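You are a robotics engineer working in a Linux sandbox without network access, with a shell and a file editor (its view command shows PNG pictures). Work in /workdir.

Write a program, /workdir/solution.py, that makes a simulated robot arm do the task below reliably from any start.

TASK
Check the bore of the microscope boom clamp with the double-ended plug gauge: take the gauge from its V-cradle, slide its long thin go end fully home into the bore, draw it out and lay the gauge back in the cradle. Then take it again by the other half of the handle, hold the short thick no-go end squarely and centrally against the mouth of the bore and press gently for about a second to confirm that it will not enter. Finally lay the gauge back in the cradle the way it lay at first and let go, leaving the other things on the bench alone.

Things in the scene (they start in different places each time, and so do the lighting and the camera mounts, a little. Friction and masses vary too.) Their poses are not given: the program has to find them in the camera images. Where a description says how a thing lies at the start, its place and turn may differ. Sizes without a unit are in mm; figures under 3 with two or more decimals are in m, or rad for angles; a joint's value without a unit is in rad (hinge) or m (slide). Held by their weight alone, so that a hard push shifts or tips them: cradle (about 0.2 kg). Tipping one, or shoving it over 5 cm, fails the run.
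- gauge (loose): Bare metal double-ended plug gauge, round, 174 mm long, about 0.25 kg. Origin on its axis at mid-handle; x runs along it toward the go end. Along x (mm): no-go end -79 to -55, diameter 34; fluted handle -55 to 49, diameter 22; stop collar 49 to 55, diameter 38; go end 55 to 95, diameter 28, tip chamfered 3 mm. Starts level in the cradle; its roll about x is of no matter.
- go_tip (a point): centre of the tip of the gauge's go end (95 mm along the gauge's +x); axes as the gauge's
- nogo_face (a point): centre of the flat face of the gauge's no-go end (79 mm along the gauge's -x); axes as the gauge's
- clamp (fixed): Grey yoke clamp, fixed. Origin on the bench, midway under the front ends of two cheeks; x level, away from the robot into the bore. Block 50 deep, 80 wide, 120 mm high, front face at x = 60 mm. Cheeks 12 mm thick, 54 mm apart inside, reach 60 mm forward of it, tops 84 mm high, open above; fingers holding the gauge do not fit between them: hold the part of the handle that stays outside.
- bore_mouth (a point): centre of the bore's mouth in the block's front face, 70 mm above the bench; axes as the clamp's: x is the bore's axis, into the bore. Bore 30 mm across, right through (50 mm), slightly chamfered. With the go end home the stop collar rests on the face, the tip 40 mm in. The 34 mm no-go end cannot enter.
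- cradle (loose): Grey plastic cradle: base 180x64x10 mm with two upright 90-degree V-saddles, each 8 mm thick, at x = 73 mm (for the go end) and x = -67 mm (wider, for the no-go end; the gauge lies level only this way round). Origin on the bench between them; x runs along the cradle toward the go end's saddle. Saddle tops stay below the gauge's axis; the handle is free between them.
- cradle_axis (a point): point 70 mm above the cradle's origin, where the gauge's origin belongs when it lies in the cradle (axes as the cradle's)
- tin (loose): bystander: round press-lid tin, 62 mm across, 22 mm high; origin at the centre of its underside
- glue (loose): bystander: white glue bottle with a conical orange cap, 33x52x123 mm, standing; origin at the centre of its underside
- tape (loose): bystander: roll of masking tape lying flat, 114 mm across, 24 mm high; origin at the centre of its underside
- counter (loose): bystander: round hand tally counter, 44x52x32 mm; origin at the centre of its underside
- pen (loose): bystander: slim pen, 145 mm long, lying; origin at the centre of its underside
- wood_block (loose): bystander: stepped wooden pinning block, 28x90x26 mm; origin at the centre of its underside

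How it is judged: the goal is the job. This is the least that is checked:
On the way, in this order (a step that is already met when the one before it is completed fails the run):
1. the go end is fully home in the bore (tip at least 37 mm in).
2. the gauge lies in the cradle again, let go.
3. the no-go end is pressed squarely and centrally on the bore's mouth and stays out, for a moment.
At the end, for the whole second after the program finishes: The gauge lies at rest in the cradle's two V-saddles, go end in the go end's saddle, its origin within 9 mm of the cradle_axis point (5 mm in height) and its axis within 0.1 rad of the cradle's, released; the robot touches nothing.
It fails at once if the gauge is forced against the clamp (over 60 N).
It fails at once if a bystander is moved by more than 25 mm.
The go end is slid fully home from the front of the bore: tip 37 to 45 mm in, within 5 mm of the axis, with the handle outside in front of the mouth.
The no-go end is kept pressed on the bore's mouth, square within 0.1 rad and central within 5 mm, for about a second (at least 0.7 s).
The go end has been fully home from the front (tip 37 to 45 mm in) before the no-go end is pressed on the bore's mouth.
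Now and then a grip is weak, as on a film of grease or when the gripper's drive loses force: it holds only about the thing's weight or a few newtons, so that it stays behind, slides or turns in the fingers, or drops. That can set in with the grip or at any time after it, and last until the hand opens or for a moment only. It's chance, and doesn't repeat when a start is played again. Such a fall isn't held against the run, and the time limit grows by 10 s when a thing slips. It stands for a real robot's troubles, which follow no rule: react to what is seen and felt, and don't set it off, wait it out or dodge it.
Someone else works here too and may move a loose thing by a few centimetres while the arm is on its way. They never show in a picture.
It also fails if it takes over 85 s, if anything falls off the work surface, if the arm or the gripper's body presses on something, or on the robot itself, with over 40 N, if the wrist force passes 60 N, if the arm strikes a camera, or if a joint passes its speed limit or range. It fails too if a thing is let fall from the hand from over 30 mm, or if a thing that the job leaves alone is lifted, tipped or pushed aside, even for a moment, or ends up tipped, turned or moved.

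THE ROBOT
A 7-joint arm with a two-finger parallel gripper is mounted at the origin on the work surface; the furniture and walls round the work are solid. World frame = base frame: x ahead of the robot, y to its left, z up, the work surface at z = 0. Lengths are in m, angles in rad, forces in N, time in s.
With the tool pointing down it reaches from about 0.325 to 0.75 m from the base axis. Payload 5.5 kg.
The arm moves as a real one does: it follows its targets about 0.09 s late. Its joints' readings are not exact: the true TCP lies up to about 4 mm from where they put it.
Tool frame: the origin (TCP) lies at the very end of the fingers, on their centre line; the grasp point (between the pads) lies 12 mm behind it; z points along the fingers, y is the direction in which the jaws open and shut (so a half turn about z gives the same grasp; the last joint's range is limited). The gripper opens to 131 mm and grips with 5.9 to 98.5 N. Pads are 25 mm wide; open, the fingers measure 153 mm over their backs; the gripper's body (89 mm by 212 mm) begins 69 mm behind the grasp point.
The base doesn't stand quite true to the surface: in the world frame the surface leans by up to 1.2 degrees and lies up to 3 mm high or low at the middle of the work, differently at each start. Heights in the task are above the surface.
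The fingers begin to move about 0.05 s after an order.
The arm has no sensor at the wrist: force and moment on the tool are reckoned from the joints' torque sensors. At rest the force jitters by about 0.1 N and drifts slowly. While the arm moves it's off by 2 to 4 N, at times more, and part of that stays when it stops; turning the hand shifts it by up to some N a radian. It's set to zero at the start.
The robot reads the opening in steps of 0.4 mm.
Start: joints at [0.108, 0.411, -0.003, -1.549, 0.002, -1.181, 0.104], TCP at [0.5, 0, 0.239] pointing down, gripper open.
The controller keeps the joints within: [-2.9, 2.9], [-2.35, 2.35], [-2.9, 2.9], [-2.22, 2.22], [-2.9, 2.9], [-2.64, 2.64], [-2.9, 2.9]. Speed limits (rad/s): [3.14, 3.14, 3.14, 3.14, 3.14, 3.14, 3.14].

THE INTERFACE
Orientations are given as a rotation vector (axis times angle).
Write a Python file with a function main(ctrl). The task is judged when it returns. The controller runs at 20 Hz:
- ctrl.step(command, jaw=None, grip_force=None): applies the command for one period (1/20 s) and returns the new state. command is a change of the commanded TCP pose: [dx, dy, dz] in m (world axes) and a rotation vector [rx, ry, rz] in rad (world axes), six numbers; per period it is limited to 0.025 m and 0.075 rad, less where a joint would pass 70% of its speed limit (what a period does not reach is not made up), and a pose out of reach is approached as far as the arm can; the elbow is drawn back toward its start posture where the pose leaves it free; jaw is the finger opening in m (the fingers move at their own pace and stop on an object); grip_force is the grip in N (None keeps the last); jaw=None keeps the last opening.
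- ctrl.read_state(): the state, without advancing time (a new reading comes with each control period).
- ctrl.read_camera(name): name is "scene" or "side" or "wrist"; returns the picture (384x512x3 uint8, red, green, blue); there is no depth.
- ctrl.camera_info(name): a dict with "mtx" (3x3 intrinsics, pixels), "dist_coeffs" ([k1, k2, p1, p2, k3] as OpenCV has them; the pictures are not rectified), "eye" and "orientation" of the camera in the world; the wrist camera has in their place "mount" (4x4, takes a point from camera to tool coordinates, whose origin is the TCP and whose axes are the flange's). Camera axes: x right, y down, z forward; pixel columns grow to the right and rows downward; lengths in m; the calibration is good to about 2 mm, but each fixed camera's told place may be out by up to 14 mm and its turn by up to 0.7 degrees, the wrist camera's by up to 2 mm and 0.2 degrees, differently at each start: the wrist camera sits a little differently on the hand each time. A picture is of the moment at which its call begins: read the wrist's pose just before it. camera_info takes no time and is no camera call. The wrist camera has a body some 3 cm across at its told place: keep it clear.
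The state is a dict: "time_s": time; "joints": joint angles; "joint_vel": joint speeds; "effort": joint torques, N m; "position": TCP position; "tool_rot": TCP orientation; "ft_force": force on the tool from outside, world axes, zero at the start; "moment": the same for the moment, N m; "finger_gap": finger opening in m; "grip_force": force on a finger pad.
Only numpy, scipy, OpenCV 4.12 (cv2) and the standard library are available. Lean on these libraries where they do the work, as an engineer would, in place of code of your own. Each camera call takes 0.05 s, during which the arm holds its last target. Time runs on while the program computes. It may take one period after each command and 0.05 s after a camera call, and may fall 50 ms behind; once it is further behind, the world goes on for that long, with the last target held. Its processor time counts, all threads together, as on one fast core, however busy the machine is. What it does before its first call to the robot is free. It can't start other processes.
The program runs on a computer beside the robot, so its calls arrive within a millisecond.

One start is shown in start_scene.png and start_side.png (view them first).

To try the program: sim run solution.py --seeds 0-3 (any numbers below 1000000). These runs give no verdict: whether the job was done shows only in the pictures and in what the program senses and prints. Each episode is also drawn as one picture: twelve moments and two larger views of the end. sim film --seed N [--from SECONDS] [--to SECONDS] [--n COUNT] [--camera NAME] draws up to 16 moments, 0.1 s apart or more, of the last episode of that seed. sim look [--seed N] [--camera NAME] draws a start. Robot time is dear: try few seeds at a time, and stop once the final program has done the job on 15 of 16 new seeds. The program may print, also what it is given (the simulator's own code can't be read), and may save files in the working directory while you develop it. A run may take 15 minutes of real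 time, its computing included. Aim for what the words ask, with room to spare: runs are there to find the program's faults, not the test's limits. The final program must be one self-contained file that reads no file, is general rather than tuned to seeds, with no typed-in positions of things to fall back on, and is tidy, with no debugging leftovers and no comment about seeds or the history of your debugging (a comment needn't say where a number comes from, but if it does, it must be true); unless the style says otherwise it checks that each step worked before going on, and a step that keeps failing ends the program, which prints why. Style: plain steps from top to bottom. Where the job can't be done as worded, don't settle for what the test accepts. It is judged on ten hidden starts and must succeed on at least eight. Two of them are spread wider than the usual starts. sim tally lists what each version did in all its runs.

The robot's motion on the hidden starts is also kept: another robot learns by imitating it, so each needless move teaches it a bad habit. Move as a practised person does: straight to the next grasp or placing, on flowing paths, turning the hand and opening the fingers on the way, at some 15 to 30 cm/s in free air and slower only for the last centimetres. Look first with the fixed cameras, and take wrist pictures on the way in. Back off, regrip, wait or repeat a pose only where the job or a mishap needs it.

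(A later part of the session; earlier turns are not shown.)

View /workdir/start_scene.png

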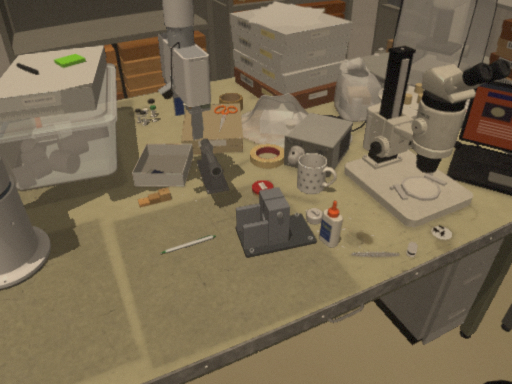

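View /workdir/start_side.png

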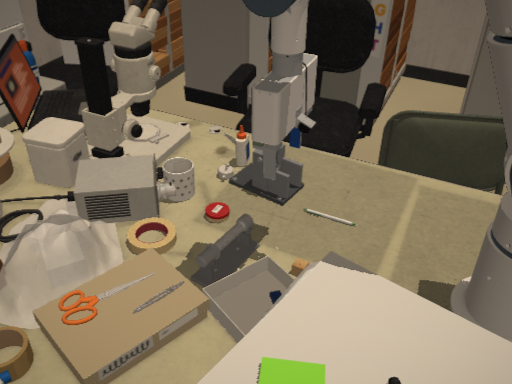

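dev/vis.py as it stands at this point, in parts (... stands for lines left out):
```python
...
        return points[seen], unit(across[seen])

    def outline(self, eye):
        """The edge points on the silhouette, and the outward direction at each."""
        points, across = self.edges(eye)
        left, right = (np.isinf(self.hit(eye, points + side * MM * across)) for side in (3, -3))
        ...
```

```bash
cd /workdir; cat > solution.py <<'E'
"""Check the clamp's bore with the double-ended plug gauge.

The fixed cameras find the clamp and the cradle. Wrist pictures taken on the way refine their poses
and show how the gauge sits in the fingers. Every contact is made under force control.
"""
from collections import deque, namedtuple

import cv2
import numpy as np
from scipy import ndimage
from scipy.spatial.transform import Rotation

cv2.setNumThreads(1)

MM = 1e-3
X, Y, Z = np.eye(3)
PERIOD = 0.05
ARM_LAG = 0.09

AXIS_HEIGHT = 70 * MM       # of the bore, and of the gauge in its cradle
FACE_X = 60 * MM            # the block's front face, in the clamp's frame
GO_DEPTH = 40 * MM
PAD_DEPTH = 13 * MM         # how far the finger tips reach past the gauge's axis
CARRY_HEIGHT = 160 * MM     # of the gauge's axis: clears the clamp and the bystanders
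STANDOFF = 14 * MM          # between the gauge's end and the face while it comes down between the cheeks
JAW_OPEN = 70 * MM
GRIP = 70.0
FAST, BRISK, GENTLE = 0.26, 0.2, 0.08
TURN_RATE = 1.25
ATTEMPTS = 4

# An end of the gauge: which way it points along the gauge's x, where its face is and where the
# handle is held, so that the fingers stay in front of the cheeks.
End = namedtuple("End", "name sign face_x grasp_x")
GO = End("go", 1, 95 * MM, -28 * MM)
NO_GO = End("no-go", -1, -79 * MM, 17 * MM)


class Mishap(Exception):
    """A step did not work, but may be tried again."""


class GiveUp(Exception):
    """The job cannot go on."""


# ---------------------------------------------------------------------------------- geometry

def frame(position=(0, 0, 0), rotvec=(0, 0, 0)):
    pose = np.eye(4)
    pose[:3, :3] = cv2.Rodrigues(np.array(rotvec, float))[0]
    pose[:3, 3] = position
    return pose


inv = np.linalg.inv
norm = np.linalg.norm
SEAT = frame(AXIS_HEIGHT * Z)
HALF_TURN = frame(rotvec=np.pi * Z)
POINT_DOWN = frame(rotvec=np.pi * X)


def apply(pose, points):
    return points @ pose[:3, :3].T + pose[:3, 3]


def unit(vectors):
    return vectors / (norm(vectors, axis=-1, keepdims=True) + 1e-12)


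def rotvec_of(pose):
    return Rotation.from_matrix(pose[:3, :3]).as_rotvec()


def coords(tool):
    """A tool pose as x, y, z, yaw, pitch and roll, the angles counted from pointing down."""
    return np.r_[tool[:3, 3], Rotation.from_matrix((tool @ POINT_DOWN)[:3, :3]).as_euler("ZYX")]


def tool_pose(place):
    return frame(place[:3], Rotation.from_euler("ZYX", place[3:]).as_rotvec()) @ POINT_DOWN


def spread(*sigmas):
    """A pose covariance from three deviations in mm and three in mrad."""
    return np.diag((np.array(sigmas) * 1e-3) ** 2)


def grid(xs, ys, zs=(0.0,)):
    return np.stack(np.meshgrid(xs, ys, zs, indexing="ij"), -1).reshape(-1, 3)


def stations(low, high, pitch):
    return np.linspace(low, high, max(int((high - low) / pitch), 1) + 2)[1:-1]


class Shape:
    """A solid made of boxes and of rods along x, all in mm.

    boxes: (x0, x1, y0, y1, z0, z1, how far rounding moves the top edges in).
    rods: (x0, x1, radius at x0, radius at x1, height of the axis).
    fillers: boxes that hide things but whose own edges are not looked for.
    """

    def __init__(self, boxes=(), rods=(), fillers=()):
        self.boxes = np.array([*boxes, *fillers], float).reshape(-1, 7) * MM
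        self.rods = np.array(rods, float).reshape(-1, 5) * MM
        self.parts = [grid(*box[:6].reshape(3, 2)) for box in self.boxes]
        points, tangents = [np.empty((0, 3))], [np.empty((0, 3))]
        for box in self.boxes[:len(boxes)]:
            ends = box[:6].reshape(3, 2)
            for axis in range(3):
                levels = [stations(*ends[i], 4 * MM) if i == axis else ends[i] for i in range(3)]
                edge = grid(*levels)
                rounded = (edge[:, [2]] == box[5]) & (np.arange(3) != axis)
                points.append(edge - box[6] * rounded * np.sign(edge - ends.mean(1)))
                tangents.append(np.tile(np.eye(3)[axis], (len(edge), 1)))
        turn = np.linspace(0, 2 * np.pi, 28, endpoint=False)
        radial = np.c_[0 * turn, np.cos(turn), np.sin(turn)]
        for x0, x1, r0, r1, z in self.rods:
            self.parts.append(np.vstack([[x0, 0, z] + r0 * radial, [x1, 0, z] + r1 * radial]))
            points.append(self.parts[-1])
            tangents.append(np.tile(np.cross(X, radial), (2, 1)))
        self.points, self.tangents = np.vstack(points), np.vstack(tangents)
        self.spine = np.array([(x, z, r0) for x0, x1, r0, r1, z in self.rods if r0 == r1
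                               for x in stations(x0, x1, 3 * MM)]).reshape(-1, 3)

    def hit(self, eye, points):
        """Where the ray from the eye through each point first meets the shape (1 at the point)."""
        rays = points - eye + 1e-12
        spans = []
        for box in self.boxes:
            ends = box[:6].reshape(3, 2) + (box[6] + 0.1 * MM) * np.array([1, -1])
            a, b = (ends[:, 0] - eye) / rays, (ends[:, 1] - eye) / rays
            spans.append((np.minimum(a, b).max(1), np.maximum(a, b).min(1)))
        square = (rays[:, 1:] ** 2).sum(1)
        for x0, x1, r0, r1, z in self.rods:
            off = eye[1:] - [0, z]
            mid = -(rays[:, 1:] @ off) / square
            half = np.sqrt(np.maximum(mid ** 2 - (off @ off - (min(r0, r1) - 0.1 * MM) ** 2) / square, 0))
            a, b = (x0 - eye[0]) / rays[:, 0], (x1 - eye[0]) / rays[:, 0]
            spans.append((np.maximum(mid - half, np.minimum(a, b)), np.minimum(mid + half, np.maximum(a, b))))
        return np.min([np.where((near < far) & (near > 0), near, np.inf) for near, far in spans], axis=0)

    def edges(self, eye):
        """Points on the edges that the eye sees, and the direction across the edge at each."""
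        points, tangents = [self.points], [self.tangents]
        x, z, r = self.spine.T
        toward = np.arctan2(eye[2] - z, eye[1])
        graze = np.arccos(np.minimum(r / np.hypot(eye[1], eye[2] - z), 1))
        for turn in (toward + graze, toward - graze):
            points.append(np.c_[x, r * np.cos(turn), z + r * np.sin(turn)])
            tangents.append(np.tile(X, (len(x), 1)))
        points, tangents = np.vstack(points), np.vstack(tangents)
        across = np.cross(unit(points - eye), tangents)
        seen = (self.hit(eye, points) > 0.998) & (norm(across, axis=1) > 0.35)
        return points[seen], unit(across[seen])

    def outline(self, eye):
        """The edge points on the silhouette, and the outward direction at each."""
        points, across = self.edges(eye)
        left, right = (np.isinf(self.hit(eye, points + side * MM * across)) for side in (3, -3))
        rim = left != right
        return points[rim], np.where(left[:, None], across, -across)[rim]


def gauge_rods(z):
    return [(-79, -55, 17, 17, z), (-55, 49, 11, 11, z), (49, 55, 19, 19, z),
            (55, 92, 14, 14, z), (92, 95, 14, 11, z)]


def hand_shape(gap):
    half = gap / 2 / MM
    return Shape(fillers=[(-13, 13, half, half + 12, -75, 0, 0), (-13, 13, -half - 12, -half, -75, 0, 0),
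                          (-100, 25, -150, 150, -130, -81, 0)])


CRADLE_BASE = [(-90, 90, -32, 32, 0, 10, 0.4)]
SADDLES = [(69, 77, -18, 18, 10, 56, 0), (-71, -63, -20, 20, 10, 54, 0)]
CLAMP_BLOCK = (60, 110, -40, 40, 10, 120, 0)
GAUGE = Shape(rods=gauge_rods(0))
CRADLE = Shape(CRADLE_BASE, fillers=SADDLES)
LOADED_CRADLE = Shape(CRADLE_BASE, gauge_rods(70), SADDLES)
BLOCK = Shape([CLAMP_BLOCK])
CLAMP = Shape([CLAMP_BLOCK, (0, 180, -55, 55, 0, 10, 0.6),
               (0, 60, 27, 39, 10, 84, 0.6), (0, 60, -39, -27, 10, 84, 0.6)])


# ------------------------------------------------------------------------------------ vision

Fit = namedtuple("Fit", "pose cov support count")


def sample(image, u, v):
    """Interpolate an image; NaN outside it."""
    return cv2.remap(image, u.astype(np.float32), v.astype(np.float32), cv2.INTER_LINEAR,
                     borderValue=(np.nan,) * 4)


class View:
    """A rectified picture and the pose of its camera."""

    def __init__(self, image, info, pose):
        self.mtx, self.pose = info["mtx"], pose
        self.rgb = cv2.undistort(image, self.mtx, info["dist_coeffs"]).astype(np.float32)
        _, green, blue = cv2.split(cv2.GaussianBlur(self.rgb, (0, 0), 0.7))
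        # The bench is yellower than the grey parts, in light and shadow alike. NaN means hidden.
        self.yellow = (green - blue) / (green + blue + 10)

    def pixels(self, pose, points):
        image = apply(inv(self.pose) @ pose, points) @ self.mtx.T
        return image[:, :2] / np.maximum(image[:, 2:], 0.01)

    def eye_in(self, pose):
        return apply(inv(pose), self.pose[:3, 3])

    def without(self, shape, pose):
        """This view with everything behind a shape hidden."""
        mask = np.zeros(self.yellow.shape, np.uint8)
        for part in shape.parts:
            cv2.fillConvexPoly(mask, cv2.convexHull(self.pixels(pose, part).round().astype(np.int32)), 1)
        view = copy(self)
        view.yellow = np.where(cv2.dilate(mask, np.ones((3, 3))), np.float32(np.nan), self.yellow)
        return view

    def match(self, shape, pose, shifts=np.zeros((1, 3)), margin=2 * MM, count=120):
        """For each shift of the pose, how well the outline has grey inside and bench outside.

        A perfect match scores 0.6, bare bench -0.4, and what is hidden counts for nothing.
        """
        points, outward = shape.outline(self.eye_in(pose))
        pick = np.linspace(0, len(points) - 1, count).astype(int)
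        moves = (shifts @ self.pose[:3, :3] @ self.mtx.T).astype(np.float32)
        sides = []
        for offset in (margin, -margin):
            image = apply(inv(self.pose) @ pose, points[pick] + offset * outward[pick]) @ self.mtx.T
            u, v, w = (moves[:, [i]] + image[:, i].astype(np.float32) for i in range(3))
            sides.append(sample(self.yellow, u / w, v / w))
        return np.nansum(np.clip((sides[0] - sides[1]) / 0.06, -0.5, 1) - 0.4, axis=1) / count

    def best_near(self, shape, pose, span, turns):
        """The best match among level shifts and turns of a pose."""
        steps = np.arange(-span, span + MM, 5 * MM)
        shifts = grid(steps, steps)
        poses = [frame(pose[:3, 3], turn * Z) @ frame(rotvec=rotvec_of(pose)) for turn in np.radians(turns)]
        scores = np.array([self.match(shape, turned, shifts, 4 * MM, 60) for turned in poses])
        i, j = np.unravel_index(scores.argmax(), scores.shape)
        return frame(shifts[j]) @ poses[i]

    def find_edges(self, pixels, normals, reach):
        """How far along each normal the likeliest edge lies, and how plain it is (NaN if hidden)."""
        steps = np.arange(-reach - 2, reach + 2.1, 0.5)
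        u, v = (pixels[:, [i]] + normals[:, [i]] * steps for i in range(2))
        rgb = sum(sample(self.rgb, u + t * normals[:, [1]], v - t * normals[:, [0]]) for t in (-1, 0, 1))
        yellow = sample(self.yellow, u, v)
        slope = norm(rgb[:, 5:-1] + rgb[:, 4:-2] - rgb[:, 2:-4] - rgb[:, 1:-5], axis=2)
        before, here, after = slope[:, :-2], slope[:, 1:-1], slope[:, 2:]
        contrast = here / (norm(rgb[:, 4:-4], axis=2) + 100)
        colour = np.minimum(np.abs(yellow[:, 8:] - yellow[:, :-8]) / 0.05, 1)
        plain = contrast / (contrast + 0.15) * (1 + colour)
        hidden = np.isnan(plain[:, plain.shape[1] // 2])
        plain = np.nan_to_num(plain) * ((here >= before) & (here > after) & (contrast > 0.04))
        at = steps[4:-4] + 0.25 * (after - before) / np.maximum(2 * here - before - after, 1e-6)
        best = np.arange(len(plain)), (plain * np.exp(-0.5 * (steps[4:-4] / reach) ** 2)).argmax(1)
        return np.where(plain[best] > 0, at[best], 0), np.where(hidden, np.nan, plain[best])

    def fit(self, shape, start, cov, reaches=(4, 2.5, 2)):
        """Fit a shape's edges to the picture, from a pose with a covariance in its own axes.

        Support is the share of the unhidden edge points (count) that came to lie on an edge.
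        """
        points, across = shape.edges(self.eye_in(start))
        prior, delta, pose = inv(cov), np.zeros(6), start
        for reach in reaches:
            pixels = self.pixels(pose, points)
            motion = (self.pixels(pose, points + 0.1 * MM * across) - pixels) / (0.1 * MM)
            offset, plain = self.find_edges(pixels, unit(motion), reach)
            shown, plain = np.isfinite(plain), np.nan_to_num(plain)
            jacobian = np.c_[across, np.cross(points, across)] * norm(motion, axis=1)[:, None]
            target = offset + jacobian @ delta
            for scale in (reach / 2, reach / 3, reach / 4):
                weight = 0.5 * plain / (1 + ((target - jacobian @ delta) / scale) ** 2) ** 2
                information = prior + jacobian.T @ (weight[:, None] * jacobian)
                delta = np.linalg.solve(information, jacobian.T @ (weight * target))
            pose = start @ frame(delta[:3], delta[3:])
        on_edge = (np.abs(target - jacobian @ delta) < 0.8) & (plain > 0)
        return Fit(pose, inv(information), on_edge.sum() / max(shown.sum(), 1), shown.sum())


def candidates(views, shape, height, count):
    """The likeliest level poses of a shape anywhere in front of the robot."""
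    xs, ys = np.arange(-0.27, 0.28, 0.012), np.arange(-0.5, 0.5, 0.012)
    shifts = grid(xs, ys)
    poses = [frame([0.53, 0, height], yaw * Z) for yaw in np.arange(24) * np.pi / 12]
    total = 0
    for view in views:
        scores = np.array([view.match(shape, pose, shifts, 9 * MM, 48) for pose in poses])
        scores = scores.reshape(len(poses), len(xs), len(ys))
        # The cameras disagree by a cell or two, as their told places are a little out.
        total = total + ndimage.maximum_filter(scores, (1, 3, 3)) + 0.1 * scores
    peaks = np.flatnonzero(total == ndimage.maximum_filter(total, (5, 7, 7), mode="wrap"))
    peaks = peaks[np.argsort(-total.flat[peaks])[:count]]
    return [frame(shifts[peak % len(shifts)]) @ poses[peak // len(shifts)] for peak in peaks]


ON_BENCH = spread(8, 8, 5, 12, 12, 60)
PICTURE_TO_PICTURE = spread(0.5, 0.5, 0.4, 1.5, 1.5, 2)


def locate(name, shape, guesses, fixed, wrist):
    """Fit each guess in all three pictures and keep the one that matches best."""
    def judge(guess):
        starts = [view.best_near(shape, guess, 30 * MM, (-9, -3, 3, 9)) for view in views]
        fits = [view.fit(shape, start, ON_BENCH) for view, start in zip(views, starts)]
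        return sum(view.match(shape, fit.pose)[0] for view, fit in zip(views, fits)), fits

    views = [*fixed, wrist]
    score, (*far, near) = max(map(judge, guesses), key=lambda result: result[0])
    trace("locate", name, score, near)
    if score < 0.2:
        raise GiveUp(f"the {name} is not to be seen")
    if near.count > 100 and near.support > 0.55:
        return near._replace(cov=near.cov + 9 * PICTURE_TO_PICTURE)
    return max(far, key=lambda fit: fit.support)._replace(cov=4 * ON_BENCH)


def track(view, shape, known):
    """Update a thing's pose from a wrist picture; look around if it is not where it was."""
    def good(fit):
        return fit.count > 30 and fit.support > 0.55

    best = view.fit(shape, known.pose, known.cov + PICTURE_TO_PICTURE)
    guess = view.best_near(shape, known.pose, 70 * MM, (-18, -9, 0, 9, 18))
    if not good(best) or norm((guess - best.pose)[:3, 3]) > 6 * MM:
        other = view.fit(shape, guess, spread(8, 8, 2, 5, 5, 80), (7, 5, 4, 2.5, 2))
        if good(other) and view.match(shape, other.pose)[0] > max(view.match(shape, best.pose)[0], 0) + 0.04:
            trace("moved", other)
            return other
    trace("track", "clamp" if shape is CLAMP else "cradle", best)
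    return best if good(best) else known


# ------------------------------------------------------------------------------------ motion

def progress(time, duration, ramp):
    """The share of a leg done at a time, with the speed ramping smoothly up and down."""
    def distance(t):
        rising = np.clip(t, 0, ramp)
        return (rising - ramp / np.pi * np.sin(np.pi * rising / ramp)) / 2 + np.maximum(t - ramp, 0)

    return (distance(time) - distance(time - duration + ramp)) / (duration - ramp)


class Arm:
    """Steers the measured tool pose along targets given as coords()."""

    def __init__(self, ctrl):
        self.ctrl = ctrl
        self.state = ctrl.read_state()
        self.target = coords(self.tool)
        self.sent = self.tool
        self.trim = np.zeros(6)
        self.jaw = None
        self.past = deque([np.r_[self.state["time_s"], self.target]], maxlen=8)
        self.forces = deque([self.state["ft_force"]], maxlen=4)

    @property
    def tool(self):
        return frame(self.state["position"], self.state["tool_rot"])

    @property
    def force(self):
        return np.mean(self.forces, axis=0)

    def step(self, target, trim_gain=0.15):
        """Command one period. The trim takes out the arm's steady offset from its targets."""
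        wanted = tool_pose(target + self.trim)
        shift, turn = (wanted - self.sent)[:3, 3], rotvec_of(wanted @ inv(self.sent))
        share = min(1, 0.025 / (norm(shift) + 1e-9), 0.075 / (norm(turn) + 1e-9))
        self.sent = frame(self.sent[:3, 3] + share * shift, share * turn) @ frame(rotvec=rotvec_of(self.sent))
        self.past.append(np.r_[self.ctrl.read_state()["time_s"] + PERIOD, self.past[-1][1:]] if 0 else
                         np.r_[self.ctrl.read_state()["time_s"] + PERIOD, coords(self.sent) - self.trim])
        self.state = self.ctrl.step(share * np.r_[shift, turn], jaw=self.jaw, grip_force=GRIP)
        self.target = np.array(target)
        self.forces.append(self.state["ft_force"])
        times, *places = np.transpose(self.past)
        due = np.array([np.interp(self.state["time_s"] - ARM_LAG, times, place) for place in places])
        self.trim += trim_gain * np.clip(due - coords(self.tool), -LAG_CAP, LAG_CAP)

    def glide(self, route, look=None):
        """Flow through the (place, speed) legs that route() lists, rounding the corners.

        look() is called every few periods, and may change the route while the arm is on its way.
        """
        places, speeds = map(np.array, zip(*route()))
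        start = self.target
        legs = np.diff([start, *places], axis=0)
        cruise = np.maximum(norm(legs[:, :3], axis=1) / speeds, norm(legs[:, 3:], axis=1) / TURN_RATE)
        ramps = np.minimum(0.4, np.sqrt(0.4 * cruise) + 0.02)
        durations = np.maximum(cruise, ramps) + ramps
        begins = np.r_[0, np.cumsum(durations[:-1] - np.minimum(ramps[:-1], ramps[1:]))]
        end = begins[-1] + durations[-1]
        time, count, last_look = 0.0, 0, False
        while time < end:
            count += 1
            change = np.array([place for place, _ in route()]) - places
            size = max(norm(change[-1, :3]), 0.15 * norm(change[-1, 3:]))
            places += min(0.4, 8 * MM / (size + 1e-9)) * change
            # The period that a picture takes is made up half before it and half after it.
            picture = look and count % 7 == 0
            stride = 1.5 if picture or look and count % 7 == 1 and count > 1 else 1
            if size < 8 * MM or time < begins[-1]:
                time += stride * PERIOD
            before = self.force
            self.step(start + progress(time - begins, durations, ramps) @ np.diff([start, *places], axis=0))
            if picture:
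                look()

    def picture(self, name):
        info = self.ctrl.camera_info(name)
        self.state = self.ctrl.read_state()
        pose = self.tool @ info["mount"] if name == "wrist" else frame(info["eye"], info["orientation"])
        view = View(self.ctrl.read_camera(name), info, pose)
        return view.without(hand_shape(self.state["finger_gap"]), self.tool) if name == "wrist" else view

    def set_jaw(self, jaw, done):
        self.jaw = jaw
        for _ in range(20):
            self.step(self.target, 0)
            if done(self.state):
                return True
        return False


LAG_CAP = np.array([3 * MM] * 3 + [0.008] * 3)
from copy import copy


def trace(*a):
    pass


def raised(place, height):
    return np.r_[place[:2], max(height, place[2]), place[3:]]


# --------------------------------------------------------------------------------------- job

class Job:
    def __init__(self, ctrl):
        self.arm = arm = Arm(ctrl)
        fixed, wrist = [arm.picture("scene"), arm.picture("side")], arm.picture("wrist")
        self.clamp = locate("clamp", CLAMP, candidates(fixed, CLAMP, 0, 2), fixed, wrist)
        guesses = candidates(fixed, LOADED_CRADLE, 0, 2)
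        self.cradle = locate("cradle", LOADED_CRADLE, [*guesses, guesses[0] @ HALF_TURN], fixed, wrist)
        self.held = None
        self.end = GO

    def look(self):
        arm = self.arm
        view = arm.picture("wrist")
        if self.held is not None:
            seen = view.without(BLOCK, self.clamp.pose).fit(GAUGE, arm.tool @ self.held, spread(3, 1.5, 0.5, 1, 30, 15))
            trace("held", inv(arm.tool) @ seen.pose, self.held, seen)
            view = view.without(GAUGE, arm.tool @ self.held)
            self.cradle = track(view, CRADLE, self.cradle)
        else:
            self.cradle = track(view, LOADED_CRADLE, self.cradle)
        fit = view.fit(CLAMP, self.clamp.pose, self.clamp.cov + PICTURE_TO_PICTURE)
        trace("track", "clamp", fit)
        if fit.count > 100 and fit.support > 0.6:
            self.clamp = fit

    def grasp_on(self, end):
        return frame([end.grasp_x, 0, -PAD_DEPTH], (end.sign < 0) * np.pi * Z) @ POINT_DOWN

    def take(self, end):
        arm = self.arm
        self.end = end

        def route():
            goal = coords(self.cradle.pose @ SEAT @ self.grasp_on(end))
            if arm_start[2] > 0.15:
                return [(raised(goal, 0.15), FAST), (goal, 0.14)]
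            return [(raised(arm_start, 0.125), BRISK), (raised(goal, 0.125), FAST), (goal, 0.14)]

        arm_start = arm.target
        arm.jaw = JAW_OPEN
        arm.glide(route, self.look)
        for _ in range(2):
            arm.step(route()[-1][0], 0.3)
        self.look()
        trace("pre", inv(arm.tool) @ self.cradle.pose @ SEAT)
        arm.set_jaw(0, lambda s: s["grip_force"] > 0.7 * GRIP)
        self.look()
        self.held = inv(arm.tool) @ self.cradle.pose @ SEAT
        trace("grasp", self.held)

    def at_bore(self, depth):
        end = self.end
        gauge = self.clamp.pose @ frame([FACE_X + depth, 0, AXIS_HEIGHT], (end.sign < 0) * np.pi * Z) @ frame(-end.face_x * X)
        return coords(gauge @ inv(self.held))

    def bring(self):
        arm = self.arm
        start = arm.target

        def route():
            goal = self.at_bore(-STANDOFF)
            return [(raised(start, CARRY_HEIGHT - PAD_DEPTH), BRISK), (raised(goal, CARRY_HEIGHT - PAD_DEPTH), FAST), (goal, 0.15)]
        arm.glide(route, self.look)

    def depth(self):
        return apply(inv(self.clamp.pose) @ self.arm.tool @ self.held, self.end.face_x * X) - [FACE_X, 0, AXIS_HEIGHT]

    def push(self, stop, dwell):
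        arm = self.arm
        axes = self.clamp.pose[:3, :3]
        depth, give, zero = -STANDOFF, np.zeros(3), arm.force
        pressed = 0
        for i in range(200):
            free = depth < -4 * MM
            if free:
                zero = arm.force
            force = (arm.state["ft_force"] - zero) @ axes
            speed = np.clip(3 * (stop - depth), 0.012, 0.035 if depth < 5 * MM else 0.06)
            depth += PERIOD * min(speed, 1.2 * MM * (10 + force[0]) if force[0] < -4 else 1)
            give += 0.08 * MM * (force - np.clip(force, -2.5, 2.5)) * [0, 1, 1]
            arm.step(self.at_bore(depth) + np.r_[axes @ give, 0, 0, 0], 0.25 * free)
            trace("push", depth, self.depth(), force, give)
            pressed = pressed + 1 if force[0] < -6 else 0
            if pressed > dwell or depth > stop + 8 * MM:
                break

    def lay(self, back):
        arm = self.arm
        start = arm.target
        out = start - np.r_[back * self.clamp.pose[:3, 0], 0, 0, 0]

        def route():
            goal = coords(self.cradle.pose @ SEAT @ inv(self.held))
            return [(out, GENTLE), (raised(out, CARRY_HEIGHT - PAD_DEPTH), BRISK), (raised(goal, CARRY_HEIGHT - PAD_DEPTH), FAST), (raised(goal, goal[2] + 5 * MM), 0.15)]
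        arm.glide(route, self.look)
        zero = arm.force
        for i in range(20):
            arm.step(arm.target - np.r_[0.8 * MM * Z, 0, 0, 0], 0)
            trace("down", (inv(self.cradle.pose @ SEAT) @ arm.tool @ self.held)[:3, 3], arm.state["ft_force"] - zero)
            if (arm.state["ft_force"] - zero)[2] > 4:
                break
        arm.set_jaw(JAW_OPEN, lambda s: s["finger_gap"] > 30 * MM)
        self.held = None


def main(ctrl):
    job = Job(ctrl)
    job.take(GO)
    job.bring()
    job.push(GO_DEPTH, 3)
    job.look()
    job.lay(GO_DEPTH + STANDOFF + 6 * MM)
    job.take(NO_GO)
    job.bring()
    job.push(0, 22)
    job.lay(STANDOFF)
    start = job.arm.target
    job.arm.glide(lambda: [(raised(start, 0.14), BRISK)])
    job.look()
E
cat > dev/mk.py <<'E'
# builds dev/run.py = solution + recorder
import sys
src=open('/workdir/solution.py').read()
open('/workdir/dev/run.py','w').write(src+'\n\n'+open('/workdir/dev/rec.py').read()+'\n'+(sys.argv[1] if len(sys.argv)>1 else ''))
E
cat > dev/rec.py <<'E'
import pickle as _pk, time as _tm, traceback as _tb
_main=main; _L=dict(steps=[],pics=[],trace=[]); _C=[None]
def trace(*a): _L['trace'].append((_C[0].read_state()['time_s'],)+tuple(tuple(x) if isinstance(x,tuple) else copy(x) for x in a))
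class _Rec:
    def __init__(s,c): s.c=c
    def step(s,cmd,jaw=None,grip_force=None):
        st=s.c.step(cmd,jaw=jaw,grip_force=grip_force);_L['steps'].append((np.array(cmd),jaw,st));return st
    def read_state(s): return s.c.read_state()
    def camera_info(s,n): return s.c.camera_info(n)
    def read_camera(s,n):
        st=s.c.read_state();im=s.c.read_camera(n);_L['pics'].append({'name':n,'state':st,n:im,n+'_info':s.c.camera_info(n)});return im
def main(ctrl):
    _C[0]=ctrl
    try: _main(_Rec(ctrl))
    except Exception: print(_tb.format_exc())
    finally:
        n='/workdir/data/run_%d.pkl'%_tm.time_ns();_pk.dump(_L,open(n,'wb'));print(n)
E
cat > dev/go.sh <<'E'
#!/bin/bash
cd /workdir; python3 dev/mk.py "$2"; sim run dev/run.py --seeds $1 > dev/last.log
python3 - <<'P'
import re,os
t=open('/workdir/dev/last.log').read()
for b in re.split(r'(?m)^(?=seed \d+:)',t):
    m=re.match(r'seed (\d+):.*?(/workdir/data/run_\d+.pkl)',b,re.S)
    if m: os.rename(m[2],f'/workdir/data/r{m[1]}.pkl')
print(re.sub(r'\s*/workdir/data/run_\d+.pkl','',t))
P
E
chmod +x dev/go.sh
cat > dev/show.py <<'E'
import sys;sys.path.insert(0,'/workdir')
from c import *
from solution import *
Lg=pickle.load(open(f'/workdir/data/r{sys.argv[1]}.pkl','rb'));kinds=sys.argv[2:]
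np.set_printoptions(precision=1,suppress=True,linewidth=200)
def f(x):
    if isinstance(x,tuple): return f(x[0])+' su %.2f n %d'%x[2:4]+' sd%s'%(np.sqrt(np.diag(x[1]))[:3]*1e3)
    if isinstance(x,np.ndarray) and x.shape==(4,4): return '%s%s'%(x[:3,3]*1e3,(Rot.from_matrix(x[:3,:3]).as_euler('ZYX')*1e3).round().astype(int))
    if isinstance(x,np.ndarray): return str(x*1e3 if abs(x).max()<.06 else x)
    if isinstance(x,float): return '%.4f'%x
    return str(x)
for t in Lg['trace']:
    if not kinds or t[1] in kinds or (isinstance(t[2],str) and t[2] in kinds): print('%.2f'%t[0],*map(f,t[1:]))
E
dev/go.sh 5; cd dev; python3 show.py 5
```

```text
seed 5: ran (27.33 s, 0.78 s of it while the program computed)
  peaks (forces smoothed over 0.04 s; joint_speed as a share of its limit): {'wrist_N': 13.08, 'joint_speed': 0.61}
  printed:
seed 5 drawn, picture: /workdir/pics/film_26_5.png
1 run

0.47 locate clamp 1.444559 [533.6   3.2   1.3][77  3  9] su 0.92 n 287 sd[0.2 0.3 0.9]
0.85 locate cradle 1.2625287 [ 473.  -279.1   -3.3][1490  -13    8] su 0.66 n 400 sd[0.9 0.4 1.3]
1.25 track cradle [ 472.7 -278.7   -4. ][1488  -15    6] su 0.68 n 435 sd[0.7 0.3 0.8]
1.25 track clamp [533.5   3.3   1.3][79  3 11] su 0.87 n 275 sd[0.3 0.3 0.8]
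1.65 track cradle [ 472.8 -277.4   -3.4][1489  -17    7] su 0.66 n 220 sd[0.5 0.3 0.9]
1.65 track clamp [533.1   3.9   1.3][79  3 11] su 0.70 n 281 sd[0.2 0.3 0.7]
2.05 track cradle [ 472.1 -276.3   -2.9][1489  -16    7] su 0.64 n 272 sd[0.4 0.2 0.9]
2.05 track clamp [532.7   3.7   1.2][79  4 11] su 0.46 n 59 sd[0.3 0.3 0.8]
2.45 track cradle [ 470.7 -276.2   -2.4][1489  -15    6] su 0.66 n 322 sd[0.3 0.2 0.6]
2.45 track clamp [533.1   3.9   1.3][79  3 11] su 0.00 n 0 sd[0.5 0.6 0.8]
2.85 track cradle [ 470.8 -276.    -2.4][1490  -14    6] su 0.72 n 281 sd[0.3 0.1 0.6]
2.85 track clamp [533.1   3.9   1.3][79  3 11] su 0.00 n 0 sd[0.5 0.6 0.8]
3.25 track cradle [ 470.9 -276.1   -3. ][1491  -13    6] su 0.79 n 231 sd[0.2 0.1 0.5]
3.25 track clamp [533.1   3.9   1.3][79  3 11] su 0.00 n 0 sd[0.5 0.6 0.8]
3.40 track cradle [ 470.9 -276.1   -3.3][1491  -12    6] su 0.81 n 229 sd[0.2 0.1 0.5]
3.40 track clamp [533.1   3.9   1.3][79  3 11] su 0.00 n 0 sd[0.5 0.6 0.8]
3.40 pre [ 29.2   0.4 -11.7][   1    2 3141]
3.80 track cradle [ 471.  -276.1   -3.5][1491  -12    7] su 0.76 n 187 sd[0.2 0.1 0.5]
3.80 track clamp [533.1   3.9   1.3][79  3 11] su 0.00 n 0 sd[0.5 0.6 0.8]
3.80 grasp [ 28.1   0.4 -12.5][   -1    -2 -3141]
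4.20 held [ 28.3   0.9 -12.5][   -6   -18 -3141] [ 28.1   0.4 -12.5][   -1    -2 -3141] [ 469.5 -275.    78.4][1496   -1   16] su 0.78 n 117 sd[0.2 0.4 0.5]
4.20 track cradle [ 471.5 -276.1   -3.5][1490  -12    6] su 0.99 n 68 sd[0.4 0.1 0.5]
4.20 track clamp [533.1   3.9   1.3][79  3 11] su 0.00 n 0 sd[0.5 0.6 0.8]
4.60 held [ 28.3   0.6 -12.5][   -3   -22 -3141] [ 28.1   0.4 -12.5][   -1    -2 -3141] [ 474.3 -269.2  153.7][1438   12    2] su 0.81 n 117 sd[0.2 0.2 0.5]
4.60 track cradle [ 471.4 -276.2   -3.4][1490  -12    6] su 1.00 n 53 sd[0.6 0.2 0.7]
4.60 track clamp [533.1   3.9   1.3][79  3 11] su 0.00 n 0 sd[0.5 0.6 0.8]
5.00 held [ 28.3   0.5 -12.5][   -2   -21 -3141] [ 28.1   0.4 -12.5][   -1    -2 -3141] [ 481.8 -176.   160.4][1010   12    8] su 0.86 n 117 sd[0.2 0.2 0.5]
5.00 track cradle [ 472.8 -276.2   -3.4][1489  -12    7] su 0.99 n 84 sd[0.6 0.2 0.8]
5.00 track clamp [532.8   4.    1.3][79  4 11] su 0.43 n 47 sd[0.3 0.4 0.8]
5.40 held [ 28.3   0.5 -12.5][    0   -15 -3141] [ 28.1   0.4 -12.5][   -1    -2 -3141] [485.9 -82.  160. ][528  11  10] su 0.70 n 93 sd[0.2 0.2 0.5]
5.40 track cradle [ 473.8 -276.3   -3.4][1489  -12    7] su 0.92 n 142 sd[0.4 0.2 0.8]
5.40 track clamp [533.4   4.4   0.9][80  3 12] su 0.65 n 147 sd[0.2 0.3 0.7]
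5.80 held [ 28.3   0.4 -12.5][   -8     1 -3141] [ 28.1   0.4 -12.5][   -1    -2 -3141] [487.9  -2.  154.5][136 -11  14] su 0.75 n 77 sd[0.4 0.2 0.5]
5.80 track cradle [ 474.3 -276.5   -2.9][1488  -12    7] su 0.84 n 135 sd[0.5 0.2 0.7]
5.80 track clamp [533.5   4.5   0.9][80  4 10] su 0.76 n 135 sd[0.3 0.2 0.6]
6.20 held [ 28.3   0.5 -12.5][   -2    -9 -3141] [ 28.1   0.4 -12.5][   -1    -2 -3141] [484.9  -2.4  93.8][82 11  8] su 0.64 n 84 sd[0.5 0.2 0.5]
6.20 track cradle [ 474.7 -276.6   -3. ][1488  -12    7] su 0.66 n 87 sd[0.6 0.3 0.7]
6.20 track clamp [534.1   4.7   0.5][80  4 11] su 0.62 n 135 sd[0.3 0.2 0.5]
6.50 push -0.0123 [-16.1   0.7  -3. ] [0.1 0.7 0.1] [0. 0. 0.]
6.55 push -0.0105 [-15.7   0.9  -3.1] [0.  0.3 0.6] [0. 0. 0.]
6.60 push -0.0088 [-15.5   0.6  -3.4] [0.4 0.1 0.7] [0. 0. 0.]
6.65 push -0.0070 [-13.    0.1  -2.6] [-1.4 -0.  -0.6] [0. 0. 0.]
6.70 push -0.0053 [-9.7 -0.1 -1.3] [ 0.  -0.9 -0.3] [0. 0. 0.]
6.75 push -0.0035 [-6.8 -0.1 -0.4] [ 0.5 -0.6  0.3] [0. 0. 0.]
6.80 push -0.0018 [-4.3 -0.1  0.1] [ 0.5 -1.   0.1] [0. 0. 0.]
6.85 push -0.0000 [-2.2 -0.   0.2] [ 0.3 -1.1 -0. ] [0. 0. 0.]
6.90 push 0.0017 [-0.5  0.   0.1] [ 0.3 -0.7 -0.6] [0. 0. 0.]
6.95 push 0.0035 [ 1.1 -0.  -0.1] [-0.7 -0.7 -0.6] [0. 0. 0.]
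7.00 push 0.0053 [ 2.8 -0.1 -0.2] [-0.1  0.  -0.6] [0. 0. 0.]
7.05 push 0.0083 [ 4.3 -0.1 -0.3] [-0.6  0.  -1. ] [0. 0. 0.]
7.10 push 0.0112 [ 6.8 -0.1 -0.1] [-1.8 -0.3 -0.6] [0. 0. 0.]
7.15 push 0.0142 [ 9.9 -0.1  0. ] [-1.2 -0.4 -0.5] [0. 0. 0.]
7.20 push 0.0172 [13.1 -0.1  0. ] [-1.2 -0.8 -0.9] [0. 0. 0.]
7.25 push 0.0202 [16.2 -0.  -0.1] [-1.4 -0.7 -0.6] [0. 0. 0.]
7.30 push 0.0232 [19.1  0.  -0.2] [-1.5 -1.1 -0.2] [0. 0. 0.]
7.35 push 0.0257 [22.1 -0.  -0.2] [-2.  -0.9 -0.8] [0. 0. 0.]
7.40 push 0.0279 [24.9 -0.  -0.2] [-1.9 -0.6 -0.4] [0. 0. 0.]
7.45 push 0.0297 [27.3 -0.  -0.2] [-1.3 -1.  -0.5] [0. 0. 0.]
7.50 push 0.0312 [29.2 -0.1 -0.3] [-1.9 -0.6 -0.3] [0. 0. 0.]
7.55 push 0.0326 [30.8 -0.1 -0.2] [-1.   0.1  0. ] [0. 0. 0.]
7.60 push 0.0337 [32.2 -0.1 -0.2] [-1.4  0.4 -0.1] [0. 0. 0.]
7.65 push 0.0346 [33.5 -0.1 -0.2] [-1.4  0.1 -0.5] [0. 0. 0.]
7.70 push 0.0354 [34.5 -0.1 -0.1] [-1.3  0.1 -0.5] [0. 0. 0.]
7.75 push 0.0361 [35.4 -0.1 -0.1] [-1.5 -0.4 -0.6] [0. 0. 0.]
7.80 push 0.0367 [36.1 -0.1 -0.1] [-1.6 -0.2 -0.6] [0. 0. 0.]
7.85 push 0.0373 [36.8 -0.1 -0.1] [-1.9 -0.  -0.4] [0. 0. 0.]
7.90 push 0.0379 [37.4 -0.1 -0. ] [-1.8 -0.4 -1.1] [0. 0. 0.]
7.95 push 0.0385 [38.  -0.1 -0. ] [-1.9 -0.1 -0.8] [0. 0. 0.]
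8.00 push 0.0391 [38.6 -0.1 -0. ] [-2.   0.  -0.9] [0. 0. 0.]
8.05 push 0.0397 [39.2 -0.1 -0. ] [-1.6 -0.1 -1.2] [0. 0. 0.]
8.10 push 0.0403 [39.8 -0.1 -0. ] [-1.6 -0.1 -0.9] [0. 0. 0.]
8.15 push 0.0409 [39.9 -0.1 -0.2] [-1.6  0.4 -0.6] [0. 0. 0.]
8.20 push 0.0415 [39.9 -0.1 -0.5] [-3.5  0.6  0.4] [0. 0. 0.]
8.25 push 0.0418 [39.9 -0.1 -0.8] [-5.4  0.9  1.5] [0. 0. 0.]
8.30 push 0.0419 [39.9 -0.1 -1. ] [-7.3  1.2  2.7] [0. 0. 0.]
8.35 push 0.0420 [39.9 -0.2 -1.1] [-8.6  1.2  3.3] [0.  0.  0.1]
8.40 push 0.0421 [39.9 -0.2 -1.3] [-8.9  1.3  3.7] [0.  0.  0.2]
8.45 push 0.0421 [39.9 -0.2 -1.4] [-9.2  1.4  4. ] [0.  0.  0.3]
8.50 held [ 28.6   0.5 -12.5][    0    -8 -3141] [ 28.1   0.4 -12.5][   -1    -2 -3141] [539.9   4.   69.7][80 17 10] su 0.86 n 50 sd[0.6 0.3 0.5]
8.50 track cradle [ 474.7 -276.7   -2.9][1488  -12    7] su 0.67 n 46 sd[0.7 0.4 0.8]
8.50 track clamp [534.3   4.6  -0.5][80  6  9] su 0.70 n 169 sd[0.3 0.2 0.3]
8.90 held [ 28.6   0.5 -12.5][    0    -7 -3141] [ 28.1   0.4 -12.5][   -1    -2 -3141] [539.4   3.9  69.2][80  7 10] su 0.82 n 50 sd[0.6 0.3 0.5]
8.90 track cradle [ 474.7 -276.9   -2.8][1487  -12    7] su 0.67 n 46 sd[0.8 0.4 0.8]
8.90 track clamp [534.2   4.5  -0.7][80  7  8] su 0.75 n 177 sd[0.3 0.2 0.3]
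9.30 held [ 28.6   0.4 -12.5][   -5    -7 -3141] [ 28.1   0.4 -12.5][   -1    -2 -3141] [505.1   1.6  72.7][84  5 11] su 0.68 n 76 sd[0.5 0.2 0.5]
9.30 track cradle [ 474.7 -277.    -3. ][1487  -12    7] su 0.58 n 67 sd[0.8 0.4 0.9]
9.30 track clamp [534.2   4.7  -1. ][79  7  7] su 0.76 n 161 sd[0.3 0.2 0.3]
9.70 held [ 28.3   0.5 -12.5][    5    -9 -3141] [ 28.1   0.4 -12.5][   -1    -2 -3141] [479.6   0.4  94.9][73 14 14] su 0.62 n 84 sd[0.4 0.2 0.5]
9.70 track cradle [ 474.8 -276.9   -2.9][1487  -12    7] su 0.67 n 84 sd[0.7 0.3 0.8]
9.70 track clamp [534.3   4.7  -1. ][79  7  6] su 0.78 n 146 sd[0.2 0.2 0.4]
10.10 held [ 29.    0.5 -12.5][    6    -6 -3141] [ 28.1   0.4 -12.5][   -1    -2 -3141] [483.6 -19.7 159.1][184   2   9] su 0.70 n 79 sd[0.5 0.2 0.5]
10.10 track cradle [ 474.5 -276.6   -2.4][1487  -11    8] su 0.97 n 159 sd[0.6 0.2 0.8]
10.10 track clamp [533.8   4.3  -1.1][78  6  6] su 0.92 n 136 sd[0.3 0.2 0.5]
10.50 held [ 28.2   0.5 -12.5][   -2   -18 -3141] [ 28.1   0.4 -12.5][   -1    -2 -3141] [ 484.4 -110.2  162.5][646  12   4] su 0.89 n 114 sd[0.2 0.2 0.5]
10.50 track cradle [ 474.1 -276.    -2.2][1487  -12    9] su 0.96 n 132 sd[0.4 0.2 0.9]
10.50 track clamp [533.3   4.7  -0.9][79  6  6] su 0.62 n 159 sd[0.2 0.3 0.6]
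10.90 held [ 28.3   0.5 -12.5][   -2   -21 -3141] [ 28.1   0.4 -12.5][   -1    -2 -3141] [ 479.3 -203.7  160. ][1127   15    9] su 0.81 n 117 sd[0.2 0.2 0.5]
10.90 track cradle [ 472.8 -276.    -2.4][1488  -12    9] su 0.97 n 90 sd[0.6 0.2 1. ]
10.90 track clamp [533.3   4.7  -0.9][79  6  6] su 0.33 n 3 sd[0.5 0.6 0.7]
11.30 held [ 28.3   0.6 -12.5][   -4   -20 -3141] [ 28.1   0.4 -12.5][   -1    -2 -3141] [ 471.8 -276.3  142.9][1467    9   14] su 0.78 n 117 sd[0.2 0.3 0.5]
11.30 moved [ 471.4 -276.8   -1.9][1486  -12   10] su 1.00 n 42 sd[0.9 0.3 1.8]
11.30 track clamp [533.3   4.7  -0.9][79  6  6] su 0.00 n 0 sd[0.5 0.6 0.7]
11.70 held [ 28.4   0.4 -12.5][   -1   -22 -3141] [ 28.1   0.4 -12.5][   -1    -2 -3141] [ 474.2 -276.2   85. ][1488    6   11] su 0.71 n 117 sd[0.2 0.4 0.5]
11.70 track cradle [ 471.5 -276.5   -2.9][1487  -12    9] su 1.00 n 66 sd[0.4 0.2 1. ]
11.70 track clamp [533.3   4.7  -0.9][79  6  6] su 0.00 n 0 sd[0.5 0.6 0.7]
11.90 down [-1.  -0.1  3.8] [-0.4  0.2 -0.3]
11.95 down [-1.9 -0.1  3.9] [-0.1  0.1 -0.1]
12.00 down [-2.1 -0.2  3.6] [ 0.5 -0.1  1. ]
12.05 down [-1.5  0.2  2.5] [0.3 0.2 0. ]
12.10 down [-1.   0.5  1.2] [ 0.7  0.  -0.1]
12.15 down [-0.7  0.7  0. ] [ 1.1 -0.8  0.9]
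12.20 down [-0.7  0.4 -0.8] [ 2.4  0.4 12.7]
12.75 track cradle [ 471.3 -276.6   -3.3][1488  -14    8] su 0.76 n 233 sd[0.3 0.1 0.6]
12.75 track clamp [533.3   4.7  -0.9][79  6  6] su 0.00 n 0 sd[0.5 0.6 0.7]
13.15 track cradle [ 471.4 -277.    -3. ][1488  -15    7] su 0.75 n 363 sd[0.3 0.1 0.6]
13.15 track clamp [533.3   4.7  -0.9][79  6  6] su 0.00 n 0 sd[0.5 0.6 0.7]
13.55 track cradle [ 472.2 -277.5   -3.4][1487  -16    7] su 0.66 n 341 sd[0.3 0.2 0.6]
13.55 track clamp [533.3   4.7  -0.9][79  6  6] su 0.00 n 0 sd[0.5 0.6 0.7]
13.95 track cradle [ 472.4 -278.1   -3.9][1487  -15    8] su 0.52 n 294 sd[0.3 0.2 0.6]
13.95 track clamp [532.9   4.9  -0.8][78  6  6] su 0.70 n 69 sd[0.2 0.5 0.6]
14.35 track cradle [ 472.5 -278.1   -4.1][1488  -16    8] su 0.47 n 296 sd[0.3 0.2 0.5]
14.35 track clamp [532.8   5.1  -0.4][79  5  7] su 0.70 n 76 sd[0.3 0.5 0.6]
14.75 track cradle [ 472.3 -278.    -3.5][1488  -16    8] su 0.53 n 289 sd[0.3 0.2 0.6]
14.75 track clamp [532.9   4.9  -0.8][78  6  6] su 0.58 n 93 sd[0.4 0.5 0.5]
15.15 track cradle [ 471.5 -278.2   -3. ][1488  -14    8] su 0.59 n 299 sd[0.3 0.1 0.6]
15.15 track clamp [533.3   4.7  -0.9][79  6  6] su 0.00 n 0 sd[0.5 0.6 0.7]
15.55 track cradle [ 470.1 -278.4   -2.8][1488  -13    8] su 0.57 n 278 sd[0.3 0.2 0.6]
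15.55 track clamp [533.3   4.7  -0.9][79  6  6] su 0.00 n 0 sd[0.5 0.6 0.7]
15.95 track cradle [ 469.9 -278.    -2.7][1489  -14    8] su 0.75 n 201 sd[0.2 0.1 0.6]
15.95 track clamp [533.3   4.7  -0.9][79  6  6] su 0.00 n 0 sd[0.5 0.6 0.7]
16.35 track cradle [ 470.  -278.1   -3. ][1489  -14    8] su 0.74 n 182 sd[0.2 0.1 0.5]
16.35 track clamp [533.3   4.7  -0.9][79  6  6] su 0.00 n 0 sd[0.5 0.6 0.7]
16.35 pre [ 17.   -3.9 -18.5][3140   -2 3130]
16.75 track cradle [ 468.7 -278.1   -3. ][1488  -14    8] su 0.81 n 144 sd[0.2 0.1 0.6]
16.75 track clamp [533.3   4.7  -0.9][79  6  6] su 0.00 n 0 sd[0.5 0.6 0.7]
16.75 grasp [ 16.9   0.5 -13.7][-3142     0  3141]
17.15 held [ 18.1   0.5 -13.7][3141   11 3141] [ 16.9   0.5 -13.7][-3142     0  3141] [ 467.  -279.2   82.6][1488  -26   12] su 0.77 n 71 sd[0.3 0.4 0.5]
17.15 track cradle [ 468.4 -278.2   -3. ][1488  -14    8] su 0.99 n 76 sd[0.2 0.2 0.6]
17.15 track clamp [533.3   4.7  -0.9][79  6  6] su 0.00 n 0 sd[0.5 0.6 0.7]
17.55 held [ 18.   -0.  -13.7][-3133     3  3141] [ 16.9   0.5 -13.7][-3142     0  3141] [ 472.1 -275.7  155.2][1531  -13    2] su 0.60 n 70 sd[0.3 0.4 0.5]
17.55 track cradle [ 467.9 -278.2   -2.9][1488  -14    8] su 1.00 n 40 sd[0.5 0.2 0.7]
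17.55 track clamp [533.3   4.7  -0.9][79  6  6] su 0.00 n 0 sd[0.5 0.6 0.7]
17.95 held [ 18.    1.4 -13.7][3133   10 3141] [ 16.9   0.5 -13.7][-3142     0  3141] [ 482.  -202.5  160.9][2000  -21    3] su 0.63 n 71 sd[0.3 0.3 0.5]
17.95 moved [ 469.9 -277.5   -1.5][1490  -14    9] su 0.90 n 99 sd[0.6 0.3 1.4]
17.95 track clamp [532.5   4.7  -1.9][78  9  6] su 0.88 n 148 sd[0.4 0.4 0.5]
18.35 held [ 18.    0.8 -13.7][3136   13 3141] [ 16.9   0.5 -13.7][-3142     0  3141] [ 493.2 -120.6  160.9][2494  -23   -1] su 0.52 n 71 sd[0.3 0.4 0.5]
18.35 track cradle [ 470.5 -277.9   -3.3][1495  -14    8] su 0.66 n 173 sd[0.4 0.3 0.9]
18.35 track clamp [532.6   4.2  -1.3][77  5  8] su 0.67 n 514 sd[0.1 0.3 0.4]
18.75 held [ 18.4   0.4 -13.7][3137   10 3141] [ 16.9   0.5 -13.7][-3142     0  3141] [500.6 -36.7 160.9][2991  -15   -5] su 0.60 n 67 sd[0.4 0.3 0.5]
18.75 track cradle [ 471.5 -278.2   -3.6][1494  -14    7] su 0.74 n 150 sd[0.5 0.3 0.9]
18.75 track clamp [533.5   3.7  -1.2][77  6  9] su 0.89 n 206 sd[0.2 0.3 0.4]
19.15 held [ 16.7   0.5 -13.7][3134    6 3141] [ 16.9   0.5 -13.7][-3142     0  3141] [502.8   4.8 128.4][-3055    -8   -12] su 0.67 n 60 sd[0.8 0.3 0.5]
19.15 track cradle [ 472.3 -278.2   -4.2][1494  -13    6] su 0.74 n 107 sd[0.6 0.3 0.8]
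19.15 track clamp [533.9   4.1  -1.2][78  7  8] su 0.82 n 156 sd[0.2 0.2 0.4]
19.55 held [ 18.2   0.5 -13.7][3134    7 3141] [ 16.9   0.5 -13.7][-3142     0  3141] [502.    1.4  72. ][-3053   -18    -8] su 0.62 n 71 sd[0.3 0.3 0.5]
19.55 track cradle [ 472.7 -278.1   -4.3][1493  -13    6] su 0.56 n 57 sd[0.7 0.3 0.8]
19.55 track clamp [534.3   4.5  -1.2][78  6  7] su 0.80 n 163 sd[0.2 0.2 0.3]
19.70 push -0.0123 [-16.1  -0.7  -2.3] [ 0.5 -0.2  0.9] [0. 0. 0.]
19.75 push -0.0105 [-16.7  -0.3  -2.7] [0.7 0.2 0.8] [0. 0. 0.]
19.80 push -0.0089 [-14.8   0.1  -2.6] [-0.8 -0.   0.4] [0. 0. 0.]
19.85 push -0.0076 [-11.5   0.4  -1.7] [-0.7  0.2 -0.6] [0. 0. 0.]
19.90 push -0.0064 [-8.8  0.4 -1. ] [-0.7  0.1 -0.7] [0. 0. 0.]
19.95 push -0.0055 [-6.8  0.3 -0.6] [-0.6 -0.  -0.6] [0. 0. 0.]
20.00 push -0.0047 [-5.6  0.1 -0.3] [-0.1 -0.3 -0.3] [0. 0. 0.]
20.05 push -0.0040 [-4.9 -0.1 -0.3] [-0.1 -0.1 -0.1] [0. 0. 0.]
20.10 push -0.0034 [-4.4 -0.2 -0.2] [-0.6 -0.1 -0.4] [0. 0. 0.]
20.15 push -0.0028 [-3.9 -0.2 -0.2] [-0.8  0.1 -0.6] [0. 0. 0.]
20.20 push -0.0022 [-3.4 -0.2 -0.1] [-0.7  0.6 -0.3] [0. 0. 0.]
20.25 push -0.0016 [-2.8 -0.1 -0.1] [-0.8  0.5 -0.2] [0. 0. 0.]
20.30 push -0.0010 [-2.1 -0.1 -0. ] [-0.8  0.3 -0.2] [0. 0. 0.]
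20.35 push -0.0004 [-1.7 -0.1 -0.1] [-1.   0.2 -0.2] [0. 0. 0.]
20.40 push 0.0002 [-1.7 -0.1 -0.4] [-2.5  0.3  0.1] [0. 0. 0.]
20.45 push 0.0008 [-1.7 -0.2 -0.7] [-3.6  0.3  0.4] [0. 0. 0.]
20.50 push 0.0011 [-1.7 -0.2 -0.9] [-4.9  0.4  0.6] [0. 0. 0.]
20.55 push 0.0014 [-1.7 -0.3 -1.1] [-6.4  0.4  0.8] [0. 0. 0.]
20.60 push 0.0015 [-1.7 -0.3 -1.3] [-7.6  0.4  1.2] [0. 0. 0.]
20.65 push 0.0016 [-1.7 -0.3 -1.4] [-7.9  0.4  1.4] [0. 0. 0.]
20.70 push 0.0017 [-1.7 -0.3 -1.4] [-8.1  0.4  1.4] [0. 0. 0.]
20.75 push 0.0018 [-1.7 -0.3 -1.5] [-8.5  0.4  1.6] [0. 0. 0.]
20.80 push 0.0019 [-1.7 -0.3 -1.5] [-8.8  0.3  1.8] [0. 0. 0.]
20.85 push 0.0020 [-1.7 -0.3 -1.5] [-9.1  0.5  1.8] [0. 0. 0.]
20.90 push 0.0020 [-1.7 -0.3 -1.5] [-9.2  0.4  2.1] [0. 0. 0.]
20.95 push 0.0020 [-1.7 -0.3 -1.6] [-9.5  0.4  2. ] [0. 0. 0.]
21.00 push 0.0021 [-1.7 -0.3 -1.6] [-9.5  0.4  2.1] [0. 0. 0.]
21.05 push 0.0021 [-1.7 -0.3 -1.6] [-9.6  0.4  2.2] [0. 0. 0.]
21.10 push 0.0021 [-1.7 -0.3 -1.6] [-9.7  0.4  2.4] [0. 0. 0.]
21.15 push 0.0021 [-1.7 -0.4 -1.6] [-9.8  0.4  2.4] [0. 0. 0.]
21.20 push 0.0021 [-1.7 -0.3 -1.6] [-9.5  0.1  2. ] [0. 0. 0.]
21.25 push 0.0022 [-1.7 -0.4 -1.6] [-9.5  0.   2. ] [0. 0. 0.]
21.30 push 0.0022 [-1.7 -0.4 -1.7] [-9.6  0.1  2.1] [0. 0. 0.]
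21.35 push 0.0022 [-1.7 -0.4 -1.7] [-9.6  0.1  2. ] [0. 0. 0.]
21.40 push 0.0022 [-1.7 -0.3 -1.7] [-9.8  0.2  2. ] [0. 0. 0.]
21.45 push 0.0022 [-1.7 -0.3 -1.7] [-9.8  0.2  2.2] [0. 0. 0.]
21.50 push 0.0023 [-1.7 -0.4 -1.7] [-9.7  0.1  2.2] [0. 0. 0.]
21.55 push 0.0023 [-1.7 -0.4 -1.7] [-9.8  0.3  2.3] [0. 0. 0.]
21.60 push 0.0023 [-1.7 -0.3 -1.7] [-9.7  0.1  2.4] [0. 0. 0.]
21.65 push 0.0023 [-1.7 -0.3 -1.7] [-10.    0.2   2.4] [0. 0. 0.]
22.05 held [ 18.8   0.5 -13.7][3133    4 3141] [ 16.9   0.5 -13.7][-3142     0  3141] [515.9   2.6  67.2][-3056   -10    -7] su 0.68 n 60 sd[0.6 0.3 0.5]
22.05 track cradle [ 472.8 -278.3   -4.3][1492  -13    6] su 0.59 n 49 sd[0.8 0.4 0.9]
22.05 track clamp [534.3   4.5  -1.2][78  6  6] su 0.82 n 157 sd[0.2 0.2 0.3]
22.45 held [ 18.5   0.5 -13.7][3140   11 3141] [ 16.9   0.5 -13.7][-3142     0  3141] [503.5   1.4 105.9][-3062   -19    -7] su 0.65 n 62 sd[0.6 0.3 0.5]
22.45 track cradle [ 472.6 -278.4   -4.6][1492  -12    5] su 0.71 n 94 sd[0.8 0.3 0.9]
22.45 track clamp [534.1   4.3  -1.1][78  7  6] su 0.83 n 161 sd[0.2 0.2 0.4]
22.85 held [ 18.3   0.3 -13.7][3138    9 3141] [ 16.9   0.5 -13.7][-3142     0  3141] [505.4 -21.9 161.9][3069  -10   -8] su 0.67 n 64 sd[0.4 0.3 0.5]
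22.85 track cradle [ 472.2 -278.6   -4.7][1491  -11    6] su 0.73 n 143 sd[0.6 0.3 0.9]
22.85 track clamp [533.7   3.6  -1.1][77  6  7] su 0.87 n 187 sd[0.3 0.2 0.4]
23.25 held [ 18.1   0.6 -13.7][3139   16 3141] [ 16.9   0.5 -13.7][-3142     0  3141] [ 497.2 -109.9  161.5][2571  -24   -3] su 0.55 n 71 sd[0.4 0.4 0.5]
23.25 track cradle [ 471.3 -278.2   -4.4][1489  -12    6] su 0.65 n 170 sd[0.4 0.2 0.7]
23.25 track clamp [532.9   4.   -0.7][79  6  8] su 0.70 n 521 sd[0.1 0.2 0.4]
23.65 held [ 18.1   1.3 -13.7][3134   10 3141] [ 16.9   0.5 -13.7][-3142     0  3141] [ 485.6 -192.1  160.5][2075  -21    1] su 0.61 n 71 sd[0.3 0.3 0.5]
23.65 track cradle [ 470.3 -278.3   -4.3][1489  -12    7] su 0.74 n 109 sd[0.4 0.2 0.8]
23.65 track clamp [532.    4.1  -1.1][79  7  8] su 0.81 n 204 sd[0.3 0.4 0.5]
24.05 held [ 18.1   0.4 -13.8][-3136    -4  3141] [ 16.9   0.5 -13.7][-3142     0  3141] [ 473.1 -268.3  158.1][1582   -7    6] su 0.61 n 71 sd[0.3 0.4 0.5]
24.05 track cradle [ 470.3 -278.8   -4.4][1488  -12    7] su 0.80 n 69 sd[0.3 0.2 0.8]
24.05 track clamp [532.    4.1  -1.1][79  7  8] su 0.00 n 0 sd[0.6 0.6 0.6]
24.45 held [ 18.1   0.8 -13.7][3141    7 3141] [ 16.9   0.5 -13.7][-3142     0  3141] [ 471.5 -281.9  108.7][1488  -20    6] su 0.63 n 71 sd[0.3 0.4 0.5]
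24.45 track cradle [ 470.3 -278.8   -4.4][1488  -12    7] su 0.64 n 55 sd[0.5 0.2 0.9]
24.45 track clamp [532.    4.1  -1.1][79  7  8] su 0.00 n 0 sd[0.6 0.6 0.6]
24.85 held [ 18.1   0.5 -13.7][3140   11 3141] [ 16.9   0.5 -13.7][-3142     0  3141] [ 469.1 -281.    67.9][1488  -25   13] su 0.85 n 71 sd[0.3 0.4 0.5]
24.85 track cradle [ 470.5 -278.6   -4.5][1488  -12    7] su 0.60 n 72 sd[0.3 0.2 1. ]
24.85 track clamp [532.    4.1  -1.1][79  7  8] su 0.00 n 0 sd[0.6 0.6 0.6]
24.90 down [-0.9  1.9  1.2] [0.5 0.3 5.9]
25.95 track cradle [ 469.5 -278.8   -5.4][1491  -11    5] su 0.50 n 286 sd[0.3 0.3 0.8]
25.95 track clamp [532.    4.1  -1.1][79  7  8] su 0.00 n 0 sd[0.6 0.6 0.6]
```

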